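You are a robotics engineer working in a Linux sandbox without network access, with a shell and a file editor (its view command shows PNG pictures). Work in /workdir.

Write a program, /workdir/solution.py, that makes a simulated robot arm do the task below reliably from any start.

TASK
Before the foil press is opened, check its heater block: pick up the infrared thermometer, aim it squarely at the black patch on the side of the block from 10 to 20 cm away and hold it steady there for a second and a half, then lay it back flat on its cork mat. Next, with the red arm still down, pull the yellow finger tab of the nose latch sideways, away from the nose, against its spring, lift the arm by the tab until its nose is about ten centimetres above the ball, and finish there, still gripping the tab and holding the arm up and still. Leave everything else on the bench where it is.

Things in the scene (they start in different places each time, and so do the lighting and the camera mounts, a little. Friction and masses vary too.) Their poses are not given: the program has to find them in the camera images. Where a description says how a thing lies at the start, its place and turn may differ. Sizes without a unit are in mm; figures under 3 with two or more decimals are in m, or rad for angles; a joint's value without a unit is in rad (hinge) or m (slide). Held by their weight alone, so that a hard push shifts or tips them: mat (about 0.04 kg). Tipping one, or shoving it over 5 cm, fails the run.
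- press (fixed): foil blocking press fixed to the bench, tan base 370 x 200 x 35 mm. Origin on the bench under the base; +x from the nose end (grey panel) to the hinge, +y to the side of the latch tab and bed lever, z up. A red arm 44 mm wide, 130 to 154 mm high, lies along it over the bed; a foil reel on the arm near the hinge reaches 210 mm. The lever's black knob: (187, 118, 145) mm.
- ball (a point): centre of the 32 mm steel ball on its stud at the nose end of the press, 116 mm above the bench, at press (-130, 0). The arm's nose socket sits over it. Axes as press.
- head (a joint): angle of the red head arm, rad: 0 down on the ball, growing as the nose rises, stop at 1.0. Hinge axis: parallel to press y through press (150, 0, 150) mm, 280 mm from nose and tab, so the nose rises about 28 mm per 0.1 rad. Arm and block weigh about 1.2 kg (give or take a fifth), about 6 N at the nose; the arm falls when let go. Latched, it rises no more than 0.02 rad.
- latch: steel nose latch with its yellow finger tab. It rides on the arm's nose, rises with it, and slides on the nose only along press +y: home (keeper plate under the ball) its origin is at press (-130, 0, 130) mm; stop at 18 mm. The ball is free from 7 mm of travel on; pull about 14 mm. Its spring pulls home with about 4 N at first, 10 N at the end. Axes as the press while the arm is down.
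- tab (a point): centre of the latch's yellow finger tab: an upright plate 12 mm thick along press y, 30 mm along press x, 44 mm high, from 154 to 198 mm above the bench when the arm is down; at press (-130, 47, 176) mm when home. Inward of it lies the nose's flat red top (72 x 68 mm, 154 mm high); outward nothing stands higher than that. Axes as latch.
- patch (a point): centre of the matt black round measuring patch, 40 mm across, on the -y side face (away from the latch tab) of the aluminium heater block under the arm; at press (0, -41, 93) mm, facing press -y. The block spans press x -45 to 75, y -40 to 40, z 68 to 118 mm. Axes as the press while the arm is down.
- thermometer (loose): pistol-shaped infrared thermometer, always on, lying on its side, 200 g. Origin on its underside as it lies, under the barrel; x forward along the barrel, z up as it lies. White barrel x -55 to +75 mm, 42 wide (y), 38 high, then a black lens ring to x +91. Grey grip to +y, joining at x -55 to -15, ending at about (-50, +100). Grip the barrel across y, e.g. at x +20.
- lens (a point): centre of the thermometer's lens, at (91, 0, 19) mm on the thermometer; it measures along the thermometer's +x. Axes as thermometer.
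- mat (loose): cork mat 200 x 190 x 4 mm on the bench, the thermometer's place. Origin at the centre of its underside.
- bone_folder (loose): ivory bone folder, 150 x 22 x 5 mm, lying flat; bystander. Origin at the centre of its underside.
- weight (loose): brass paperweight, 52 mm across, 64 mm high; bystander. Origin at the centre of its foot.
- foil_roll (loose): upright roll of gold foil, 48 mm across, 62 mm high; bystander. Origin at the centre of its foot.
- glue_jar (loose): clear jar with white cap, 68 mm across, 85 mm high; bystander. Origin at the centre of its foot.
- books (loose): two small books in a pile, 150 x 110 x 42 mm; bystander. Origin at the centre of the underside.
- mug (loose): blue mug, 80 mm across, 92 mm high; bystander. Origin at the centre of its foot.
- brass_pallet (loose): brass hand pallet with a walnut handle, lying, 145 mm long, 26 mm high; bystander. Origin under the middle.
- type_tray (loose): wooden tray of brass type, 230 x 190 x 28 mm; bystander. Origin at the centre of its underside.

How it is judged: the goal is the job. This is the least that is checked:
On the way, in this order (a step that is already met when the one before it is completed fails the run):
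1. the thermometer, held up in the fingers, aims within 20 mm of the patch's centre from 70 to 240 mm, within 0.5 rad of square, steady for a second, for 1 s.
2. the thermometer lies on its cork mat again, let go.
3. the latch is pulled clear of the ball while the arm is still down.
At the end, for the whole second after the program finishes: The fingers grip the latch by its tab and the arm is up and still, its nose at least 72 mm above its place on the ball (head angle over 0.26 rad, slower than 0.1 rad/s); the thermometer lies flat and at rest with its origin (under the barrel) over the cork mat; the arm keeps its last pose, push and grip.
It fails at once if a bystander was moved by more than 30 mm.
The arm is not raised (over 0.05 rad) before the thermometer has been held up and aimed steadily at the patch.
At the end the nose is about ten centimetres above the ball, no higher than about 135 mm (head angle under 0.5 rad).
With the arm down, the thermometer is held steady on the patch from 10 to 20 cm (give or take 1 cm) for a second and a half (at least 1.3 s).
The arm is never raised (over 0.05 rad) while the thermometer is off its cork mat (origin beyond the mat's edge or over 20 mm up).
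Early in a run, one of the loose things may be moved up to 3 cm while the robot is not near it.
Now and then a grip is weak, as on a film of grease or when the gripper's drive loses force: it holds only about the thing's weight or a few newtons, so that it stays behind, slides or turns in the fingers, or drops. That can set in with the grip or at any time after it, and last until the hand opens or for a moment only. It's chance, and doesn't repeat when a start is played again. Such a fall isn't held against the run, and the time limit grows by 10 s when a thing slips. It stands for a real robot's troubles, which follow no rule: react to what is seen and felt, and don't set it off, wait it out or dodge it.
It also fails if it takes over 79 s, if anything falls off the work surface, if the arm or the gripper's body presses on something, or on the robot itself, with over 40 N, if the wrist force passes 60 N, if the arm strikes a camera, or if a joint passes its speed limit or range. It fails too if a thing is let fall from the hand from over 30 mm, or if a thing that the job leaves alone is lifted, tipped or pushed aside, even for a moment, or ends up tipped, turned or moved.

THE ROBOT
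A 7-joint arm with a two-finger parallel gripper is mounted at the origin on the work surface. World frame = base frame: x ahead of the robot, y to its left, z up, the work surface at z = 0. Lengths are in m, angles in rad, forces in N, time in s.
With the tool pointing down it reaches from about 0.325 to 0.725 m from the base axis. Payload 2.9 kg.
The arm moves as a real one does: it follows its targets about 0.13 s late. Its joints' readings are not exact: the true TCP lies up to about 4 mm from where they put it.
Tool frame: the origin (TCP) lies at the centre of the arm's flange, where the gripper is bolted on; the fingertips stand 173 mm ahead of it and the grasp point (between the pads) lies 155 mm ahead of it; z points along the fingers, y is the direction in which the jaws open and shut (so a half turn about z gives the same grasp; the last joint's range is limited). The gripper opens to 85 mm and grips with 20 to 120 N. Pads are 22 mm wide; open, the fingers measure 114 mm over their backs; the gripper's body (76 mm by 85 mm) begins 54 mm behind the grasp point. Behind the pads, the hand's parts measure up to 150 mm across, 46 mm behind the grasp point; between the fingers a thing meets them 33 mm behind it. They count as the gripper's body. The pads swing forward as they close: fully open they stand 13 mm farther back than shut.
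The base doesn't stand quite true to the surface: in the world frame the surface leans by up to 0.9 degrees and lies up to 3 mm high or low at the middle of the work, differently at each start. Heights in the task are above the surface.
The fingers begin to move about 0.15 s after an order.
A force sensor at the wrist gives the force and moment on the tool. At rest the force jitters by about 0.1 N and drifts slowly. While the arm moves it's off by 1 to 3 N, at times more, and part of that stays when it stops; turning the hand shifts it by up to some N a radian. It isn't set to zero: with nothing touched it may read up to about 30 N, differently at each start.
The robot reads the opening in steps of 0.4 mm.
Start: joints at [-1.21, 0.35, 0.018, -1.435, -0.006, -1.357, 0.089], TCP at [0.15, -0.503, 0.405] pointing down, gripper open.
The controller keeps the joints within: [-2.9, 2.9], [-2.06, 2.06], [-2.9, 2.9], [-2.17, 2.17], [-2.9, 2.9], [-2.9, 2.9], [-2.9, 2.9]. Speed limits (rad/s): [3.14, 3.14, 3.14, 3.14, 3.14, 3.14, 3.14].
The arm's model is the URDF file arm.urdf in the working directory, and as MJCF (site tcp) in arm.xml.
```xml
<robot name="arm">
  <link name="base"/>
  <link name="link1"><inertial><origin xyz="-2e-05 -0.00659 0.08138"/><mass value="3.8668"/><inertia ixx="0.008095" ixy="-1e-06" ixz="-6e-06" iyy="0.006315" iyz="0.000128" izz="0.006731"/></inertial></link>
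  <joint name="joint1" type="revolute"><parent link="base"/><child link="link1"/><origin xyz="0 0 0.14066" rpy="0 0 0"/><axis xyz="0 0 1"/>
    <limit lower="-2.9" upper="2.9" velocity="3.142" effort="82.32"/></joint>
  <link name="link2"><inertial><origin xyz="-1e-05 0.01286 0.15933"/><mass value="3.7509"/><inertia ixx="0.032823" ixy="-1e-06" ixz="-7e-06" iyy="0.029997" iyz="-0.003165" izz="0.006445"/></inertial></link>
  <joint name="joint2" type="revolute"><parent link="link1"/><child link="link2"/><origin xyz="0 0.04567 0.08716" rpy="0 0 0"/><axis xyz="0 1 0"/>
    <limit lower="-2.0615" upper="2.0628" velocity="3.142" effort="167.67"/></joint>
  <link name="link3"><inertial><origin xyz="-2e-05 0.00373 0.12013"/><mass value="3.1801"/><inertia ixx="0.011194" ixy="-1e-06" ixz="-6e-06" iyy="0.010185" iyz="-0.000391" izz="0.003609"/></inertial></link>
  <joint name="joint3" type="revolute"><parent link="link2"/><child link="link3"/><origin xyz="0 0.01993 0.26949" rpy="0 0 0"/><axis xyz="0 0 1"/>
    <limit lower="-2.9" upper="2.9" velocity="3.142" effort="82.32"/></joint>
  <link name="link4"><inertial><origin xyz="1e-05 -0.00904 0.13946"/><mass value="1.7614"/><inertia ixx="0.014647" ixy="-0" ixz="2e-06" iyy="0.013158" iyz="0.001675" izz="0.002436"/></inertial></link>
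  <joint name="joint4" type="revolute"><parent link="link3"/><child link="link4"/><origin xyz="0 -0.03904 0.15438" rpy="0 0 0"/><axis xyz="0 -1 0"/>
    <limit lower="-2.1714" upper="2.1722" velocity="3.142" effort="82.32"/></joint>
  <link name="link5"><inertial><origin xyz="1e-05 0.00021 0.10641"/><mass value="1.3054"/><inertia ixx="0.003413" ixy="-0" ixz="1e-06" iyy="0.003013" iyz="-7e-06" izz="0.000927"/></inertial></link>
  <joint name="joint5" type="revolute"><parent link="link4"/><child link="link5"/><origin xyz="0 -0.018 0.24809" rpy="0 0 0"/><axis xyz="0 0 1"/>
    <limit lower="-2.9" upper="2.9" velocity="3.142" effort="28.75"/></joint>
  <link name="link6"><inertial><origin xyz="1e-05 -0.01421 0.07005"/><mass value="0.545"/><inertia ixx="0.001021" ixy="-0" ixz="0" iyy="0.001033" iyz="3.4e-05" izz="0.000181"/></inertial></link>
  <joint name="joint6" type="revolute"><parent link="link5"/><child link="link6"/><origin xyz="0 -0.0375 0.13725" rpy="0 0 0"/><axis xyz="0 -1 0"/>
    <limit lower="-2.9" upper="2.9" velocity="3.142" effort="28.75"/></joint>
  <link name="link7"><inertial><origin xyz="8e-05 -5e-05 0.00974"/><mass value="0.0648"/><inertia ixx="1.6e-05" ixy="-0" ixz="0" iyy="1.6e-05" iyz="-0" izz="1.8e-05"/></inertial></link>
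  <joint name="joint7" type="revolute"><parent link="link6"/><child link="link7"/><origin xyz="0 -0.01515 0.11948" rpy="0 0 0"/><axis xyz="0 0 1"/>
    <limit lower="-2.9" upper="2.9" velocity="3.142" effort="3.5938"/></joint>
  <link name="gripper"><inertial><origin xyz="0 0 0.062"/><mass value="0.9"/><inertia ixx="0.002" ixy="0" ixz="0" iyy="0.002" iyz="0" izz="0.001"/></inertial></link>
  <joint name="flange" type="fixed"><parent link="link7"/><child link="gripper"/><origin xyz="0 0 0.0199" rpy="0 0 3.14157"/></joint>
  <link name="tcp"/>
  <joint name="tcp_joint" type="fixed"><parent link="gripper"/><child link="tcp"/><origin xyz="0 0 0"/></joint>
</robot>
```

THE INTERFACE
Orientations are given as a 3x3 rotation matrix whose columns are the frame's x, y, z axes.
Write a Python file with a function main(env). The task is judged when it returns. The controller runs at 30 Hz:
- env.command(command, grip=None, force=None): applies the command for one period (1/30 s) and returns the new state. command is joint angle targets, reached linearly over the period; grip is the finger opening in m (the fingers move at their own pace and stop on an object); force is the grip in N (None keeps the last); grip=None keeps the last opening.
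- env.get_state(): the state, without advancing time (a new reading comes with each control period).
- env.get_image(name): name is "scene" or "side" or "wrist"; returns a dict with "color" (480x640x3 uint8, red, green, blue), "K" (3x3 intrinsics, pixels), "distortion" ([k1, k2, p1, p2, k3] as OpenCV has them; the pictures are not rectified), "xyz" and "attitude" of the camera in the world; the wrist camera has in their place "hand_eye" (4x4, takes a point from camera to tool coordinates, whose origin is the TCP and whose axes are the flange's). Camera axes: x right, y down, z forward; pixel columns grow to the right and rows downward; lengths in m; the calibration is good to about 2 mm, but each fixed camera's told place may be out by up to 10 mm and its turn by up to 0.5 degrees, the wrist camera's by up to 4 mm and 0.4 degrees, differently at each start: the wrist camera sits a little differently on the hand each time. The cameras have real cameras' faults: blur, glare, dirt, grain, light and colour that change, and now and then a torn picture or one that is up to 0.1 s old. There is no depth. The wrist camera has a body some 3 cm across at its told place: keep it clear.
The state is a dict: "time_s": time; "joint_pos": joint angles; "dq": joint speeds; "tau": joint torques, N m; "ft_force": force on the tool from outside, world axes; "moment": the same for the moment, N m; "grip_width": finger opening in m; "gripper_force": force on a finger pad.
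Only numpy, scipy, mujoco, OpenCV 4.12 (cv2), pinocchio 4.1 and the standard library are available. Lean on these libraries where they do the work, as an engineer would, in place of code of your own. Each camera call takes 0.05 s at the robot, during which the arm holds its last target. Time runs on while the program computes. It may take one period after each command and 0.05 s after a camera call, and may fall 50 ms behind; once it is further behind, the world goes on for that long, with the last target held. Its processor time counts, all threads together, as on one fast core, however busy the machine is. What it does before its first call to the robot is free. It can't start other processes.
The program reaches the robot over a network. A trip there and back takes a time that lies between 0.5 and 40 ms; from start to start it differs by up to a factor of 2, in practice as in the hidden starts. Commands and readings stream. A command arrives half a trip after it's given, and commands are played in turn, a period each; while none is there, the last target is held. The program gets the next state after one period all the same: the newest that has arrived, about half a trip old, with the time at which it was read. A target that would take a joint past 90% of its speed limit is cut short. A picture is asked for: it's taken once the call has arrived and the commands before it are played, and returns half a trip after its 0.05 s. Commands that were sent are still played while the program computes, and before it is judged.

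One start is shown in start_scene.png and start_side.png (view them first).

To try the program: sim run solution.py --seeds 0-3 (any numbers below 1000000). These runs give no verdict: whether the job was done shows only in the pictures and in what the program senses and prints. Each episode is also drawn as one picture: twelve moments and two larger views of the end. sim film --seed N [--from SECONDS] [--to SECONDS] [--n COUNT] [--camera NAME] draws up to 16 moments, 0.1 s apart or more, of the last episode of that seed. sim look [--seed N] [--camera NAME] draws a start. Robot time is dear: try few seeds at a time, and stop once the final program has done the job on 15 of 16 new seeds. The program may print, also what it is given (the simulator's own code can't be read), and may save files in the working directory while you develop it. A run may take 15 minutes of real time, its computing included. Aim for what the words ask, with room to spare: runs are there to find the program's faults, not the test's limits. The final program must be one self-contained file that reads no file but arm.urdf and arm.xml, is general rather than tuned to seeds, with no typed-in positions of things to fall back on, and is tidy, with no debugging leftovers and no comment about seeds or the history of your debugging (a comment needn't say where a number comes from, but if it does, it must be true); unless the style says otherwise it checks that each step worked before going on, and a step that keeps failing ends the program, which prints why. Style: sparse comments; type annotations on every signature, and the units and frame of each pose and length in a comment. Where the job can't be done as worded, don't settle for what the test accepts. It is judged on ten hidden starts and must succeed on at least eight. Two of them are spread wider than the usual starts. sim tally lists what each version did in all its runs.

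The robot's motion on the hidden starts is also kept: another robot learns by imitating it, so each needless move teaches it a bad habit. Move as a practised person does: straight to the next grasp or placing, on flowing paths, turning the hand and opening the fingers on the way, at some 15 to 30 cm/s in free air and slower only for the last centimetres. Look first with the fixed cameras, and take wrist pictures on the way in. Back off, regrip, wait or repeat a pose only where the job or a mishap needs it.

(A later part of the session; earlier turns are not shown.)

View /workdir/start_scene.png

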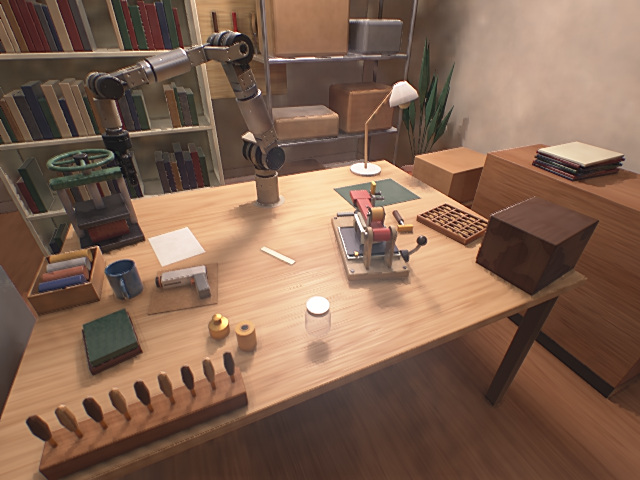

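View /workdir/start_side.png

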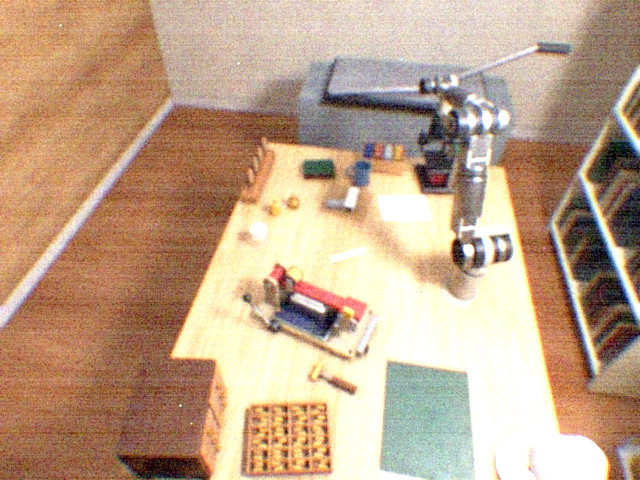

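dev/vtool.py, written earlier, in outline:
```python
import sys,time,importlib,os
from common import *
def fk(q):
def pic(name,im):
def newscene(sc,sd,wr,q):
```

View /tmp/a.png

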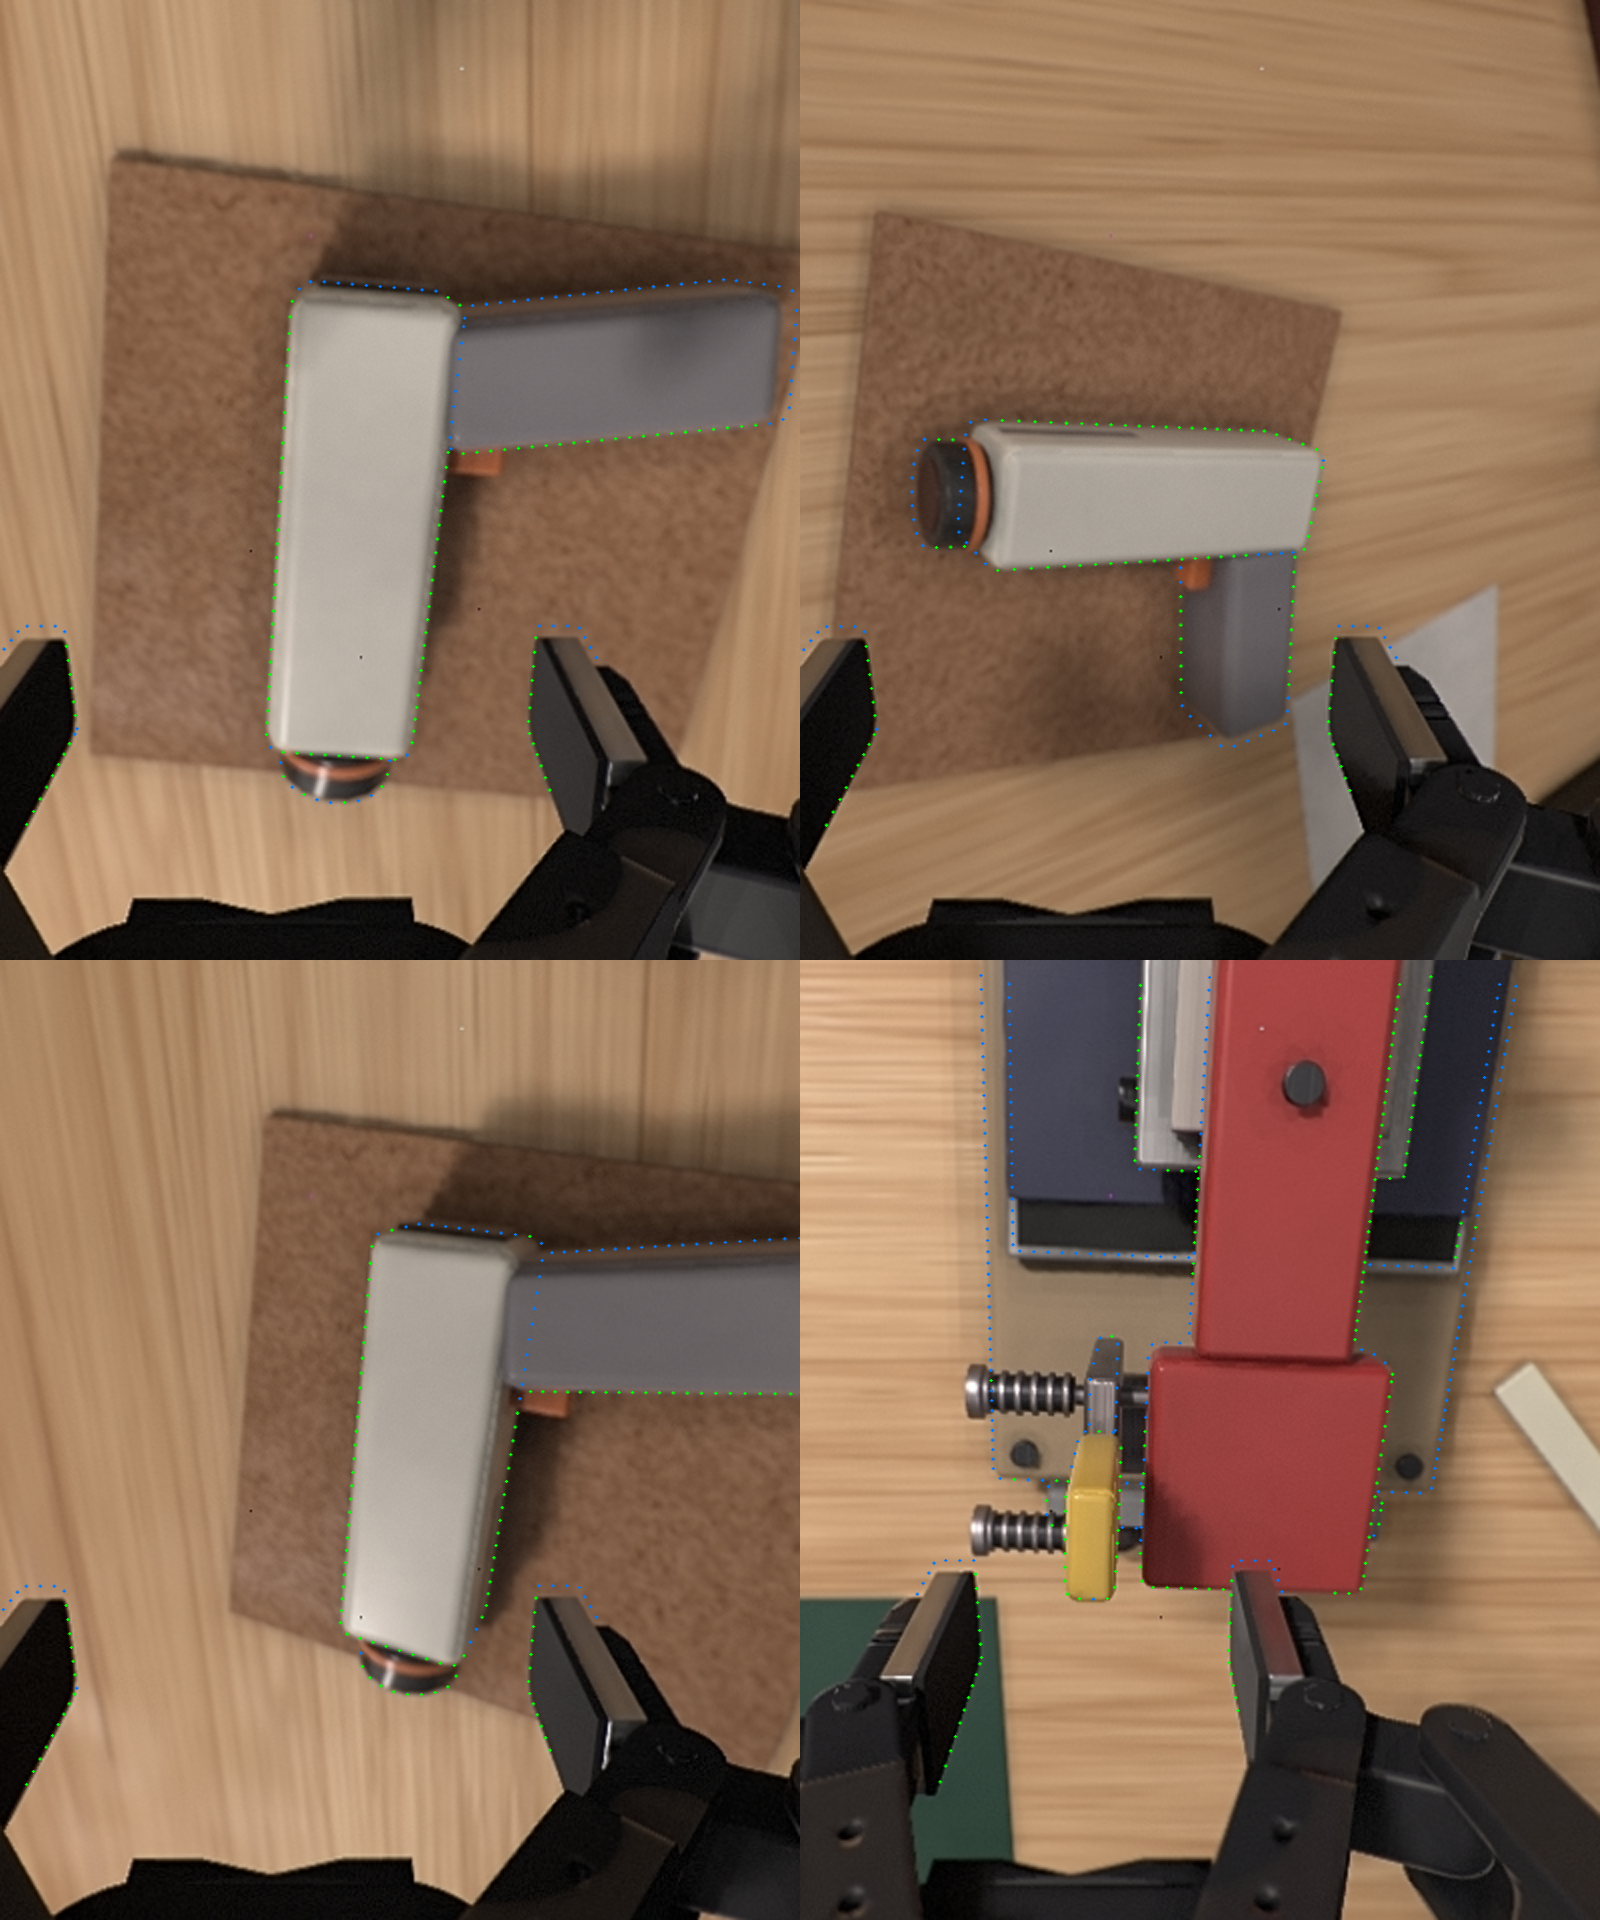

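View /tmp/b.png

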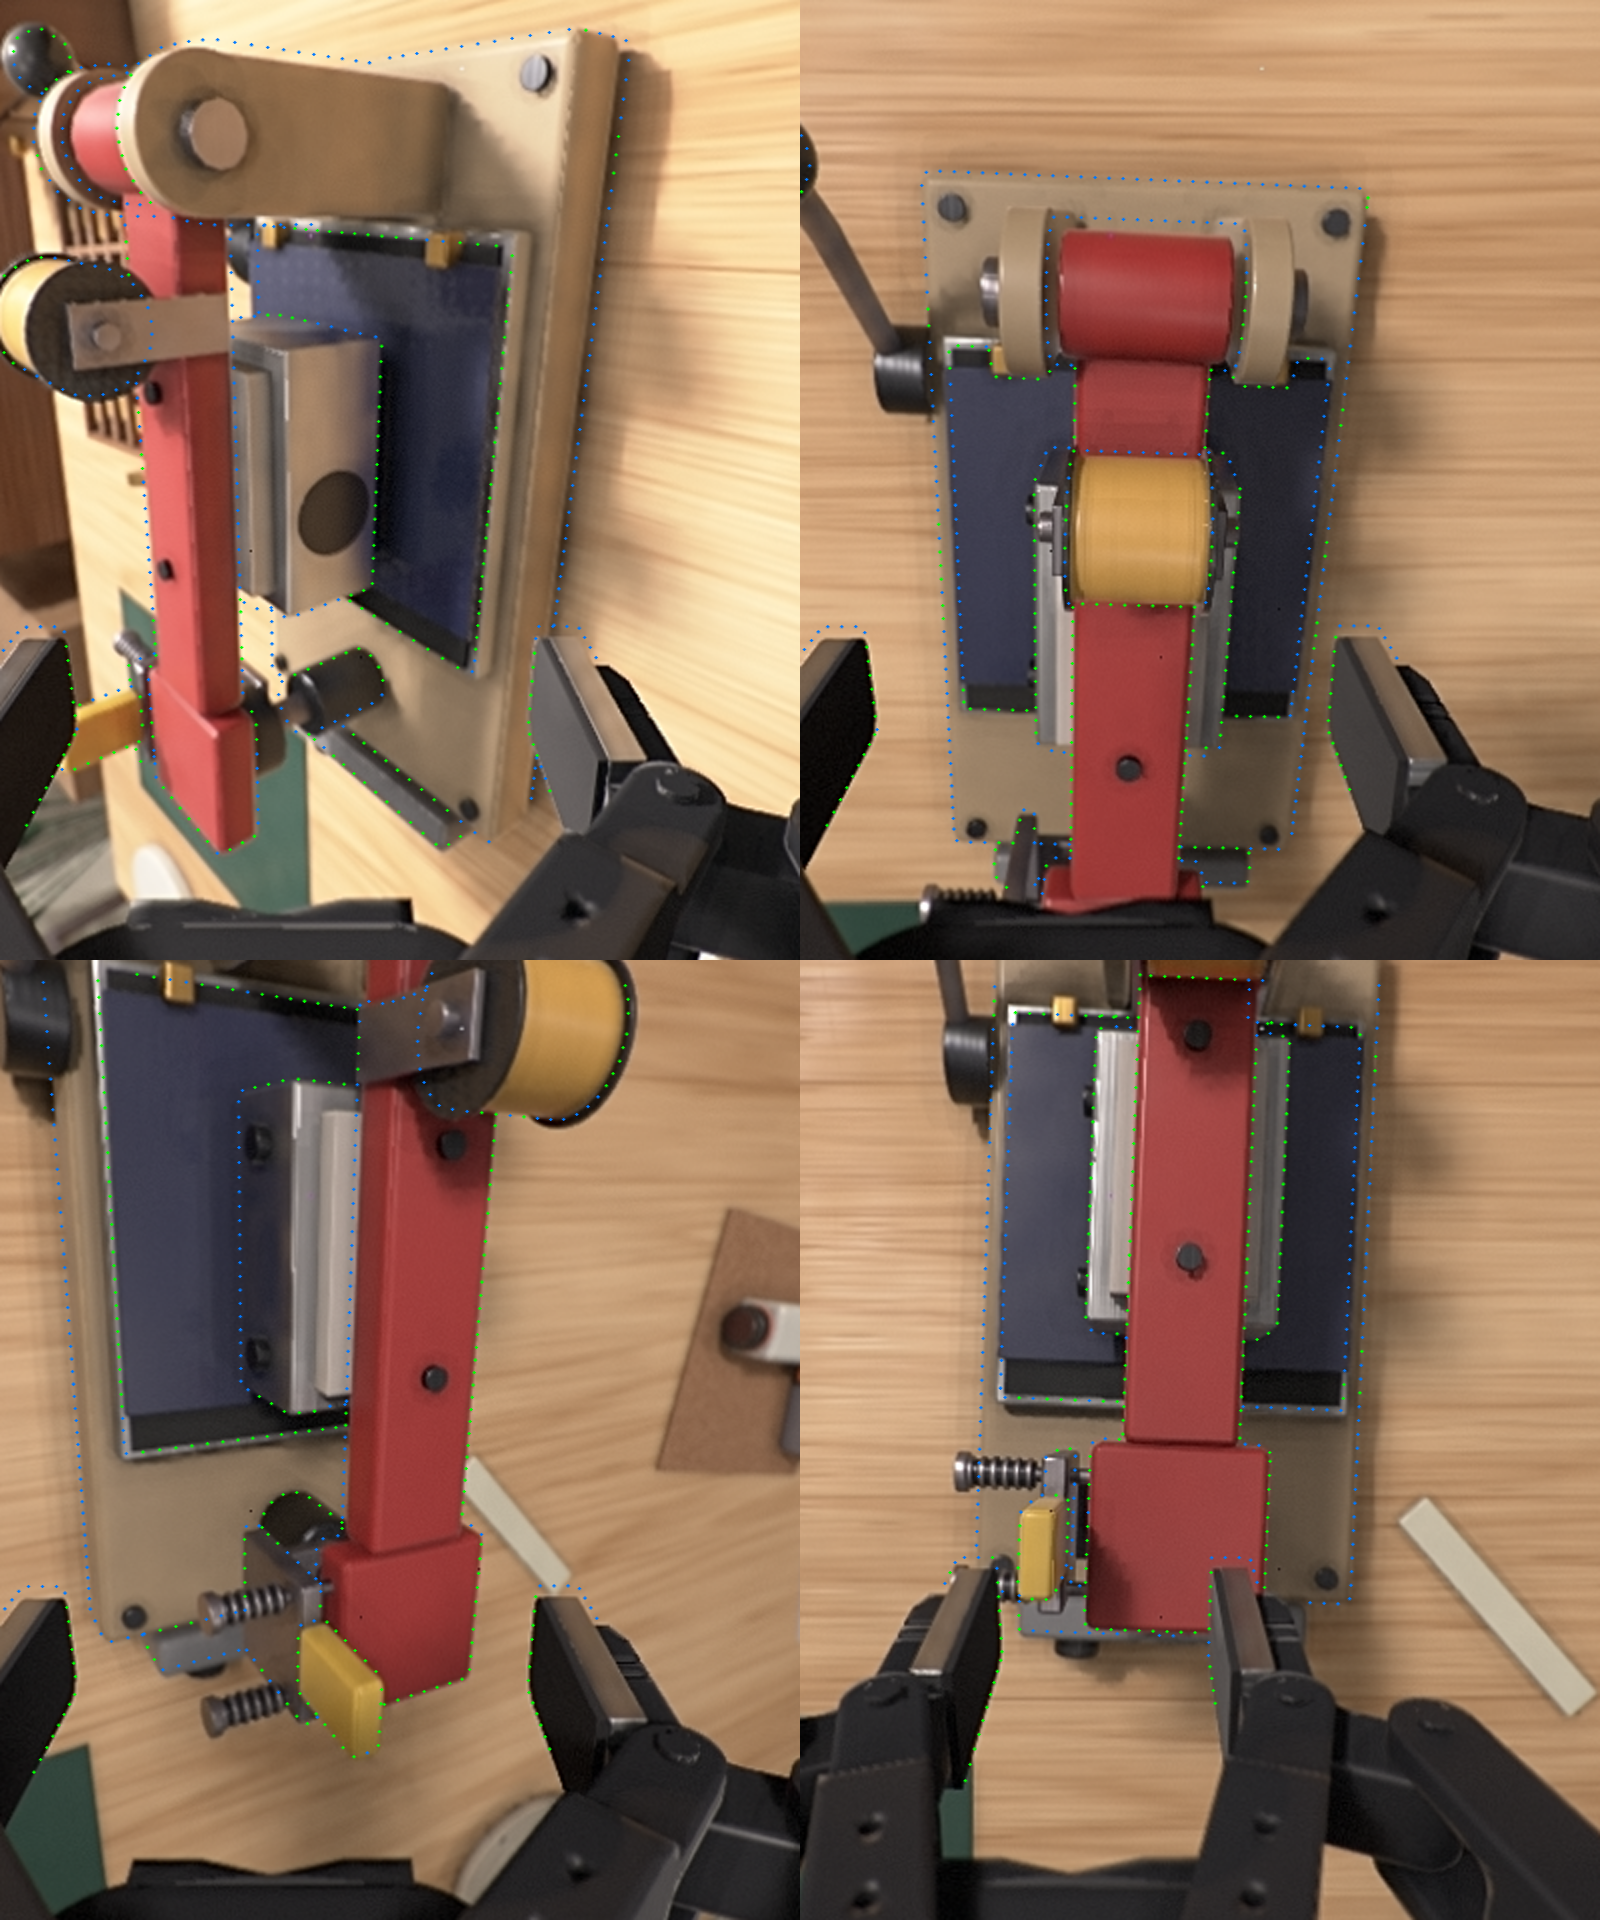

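```bash
cd /workdir/dev; export OMP_NUM_THREADS=1 OPENBLAS_NUM_THREADS=1; cat > t2.py <<'E'
from vtool import *
D=[load(s) for s in range(24)];P=[pic('wrist',d['wrist'][0]) for d in D]
def parts(tip,hw,ch,dy):
    ps=hand_parts(.0855);half=42.75+dy
    for i,side in((2,-1),(5,1)):
        y=(half*side,(half+7.5)*side)
        ps[i].corners=np.vstack([box((-hw,hw),y,(tip-37.5,tip-ch)),box((-hw+ch,hw-ch),y,(tip-37.5,tip))])
    return ps
def ev(*a,show=False):
    ps=parts(*a);R=[];out=[]
    for d,p in zip(D,P):
        S=newscene(d['scene'][0],d['side'][0],d['wrist'][0],d['state']['joint_pos'])
        f=S.fit(p,ps,WOOD,(20,6,3),0.);R.append(np.r_[f,pin.log6(inverse(d['wrist'][0]['hand_eye'])@S.poses['wrist']).vector*1e3])
        if show:out.append(overlay(S,p,ps,WOOD,2,(130,290,340,130)))
    R=np.array(R);print(a,R.mean(0).round(2),R.std(0).round(2),R[:,0].min().round(2),R[3].round(1))
    if show:save('/tmp/a.png',tile(out[:18],3))
for tip in(158,159.6,161):
  for hw,ch in((11,0),(11,1.5),(11,2.5),(10,0),(10,1.5)): ev(tip,hw,ch,0)
ev(159.6,11,1.5,0,show=True)
E
python t2.py
```

View /tmp/a.png

```text
(158, 11, 0, 0) [ 0.64  0.04 -0.89 -0.67  0.42 -0.09 -0.19] [0.03 1.24 1.03 1.21 0.55 0.79 0.74] 0.57 [ 0.6 -0.1 -0.5 -0.   0.4 -0.4 -0.9]
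(158, 11, 1.5, 0) [ 0.77  0.03 -0.95 -0.57  0.5  -0.22 -0.41] [0.07 1.27 1.22 1.3  0.65 0.73 0.62] 0.66 [ 0.8 -0.1 -0.7  0.2  0.5 -0.5 -1.1]
(158, 11, 2.5, 0) [ 0.82 -0.01 -0.78 -0.71  0.35 -0.2  -0.22] [0.03 1.28 1.33 1.43 0.73 0.76 0.62] 0.74 [ 0.8 -0.2 -0.4  0.2  0.3 -0.2  0. ]
(158, 10, 0, 0) [ 0.94 -0.04 -1.36 -1.05  0.6  -0.05  0.23] [0.05 1.28 1.36 1.49 0.76 0.79 0.71] 0.82 [ 1.  -0.3 -0.9 -0.   0.5  0.1  0.8]
(158, 10, 1.5, 0) [ 0.94 -0.05 -1.01 -1.35  0.29  0.08  0.57] [0.06 1.28 1.35 1.48 0.74 0.81 0.67] 0.81 [ 1.  -0.3 -0.6 -0.3  0.2  0.2  1.4]
(159.6, 11, 0, 0) [ 0.65 -0.04 -0.87  0.47  0.54  0.06  0.13] [0.04 1.27 1.15 1.4  0.54 0.81 0.5 ] 0.55 [ 0.7 -0.3 -0.4  1.4  0.4  0.2  0.6]
(159.6, 11, 1.5, 0) [ 0.74  0.01 -1.25  0.59  0.86 -0.17 -0.53] [0.06 1.27 1.16 1.38 0.61 0.75 0.64] 0.67 [ 0.7 -0.1 -1.2  1.4  1.  -0.5 -1.3]
(159.6, 11, 2.5, 0) [ 0.81 -0.02 -1.18  0.6   0.8  -0.14 -0.28] [0.04 1.28 1.31 1.47 0.72 0.78 0.61] 0.71 [ 0.8 -0.2 -0.8  1.6  0.8 -0.1 -0.1]
(159.6, 10, 0, 0) [ 0.92 -0.05 -1.78  0.26  1.06  0.02  0.21] [0.05 1.28 1.36 1.51 0.76 0.81 0.74] 0.79 [ 1.  -0.3 -1.3  1.3  0.9  0.2  0.8]
(159.6, 10, 1.5, 0) [ 0.93 -0.06 -1.45 -0.05  0.73  0.19  0.62] [0.06 1.28 1.35 1.49 0.75 0.82 0.74] 0.79 [ 1.  -0.3 -1.   1.   0.6  0.4  1.6]
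(161, 11, 0, 0) [ 0.66 -0.06 -1.13  1.55  0.84  0.17  0.22] [0.03 1.27 1.24 1.45 0.63 0.82 0.58] 0.6 [ 0.7 -0.3 -0.7  2.6  0.7  0.3  0.8]
(161, 11, 1.5, 0) [ 0.71 -0.01 -1.47  1.66  1.15 -0.07 -0.49] [0.04 1.27 1.2  1.43 0.62 0.81 0.7 ] 0.65 [ 0.7 -0.1 -1.5  2.6  1.4 -0.4 -1.5]
(161, 11, 2.5, 0) [ 0.78 -0.02 -1.5   1.74  1.17 -0.08 -0.31] [0.05 1.28 1.29 1.48 0.71 0.79 0.56] 0.69 [ 0.8 -0.2 -1.2  2.8  1.2 -0.1 -0.3]
(161, 10, 0, 0) [ 0.9  -0.05 -2.15  1.41  1.46  0.09  0.21] [0.05 1.28 1.36 1.52 0.76 0.82 0.72] 0.81 [ 1.  -0.3 -1.7  2.5  1.4  0.3  0.8]
(161, 10, 1.5, 0) [ 0.92 -0.06 -1.84  1.1   1.12  0.28  0.67] [0.05 1.28 1.36 1.5  0.75 0.84 0.78] 0.8 [ 1.  -0.3 -1.4  2.1  1.   0.5  1.6]
(159.6, 11, 1.5, 0) [ 0.74  0.01 -1.25  0.59  0.86 -0.17 -0.53] [0.06 1.27 1.16 1.38 0.61 0.75 0.64] 0.67 [ 0.7 -0.1 -1.2  1.4  1.  -0.5 -1.3]
```

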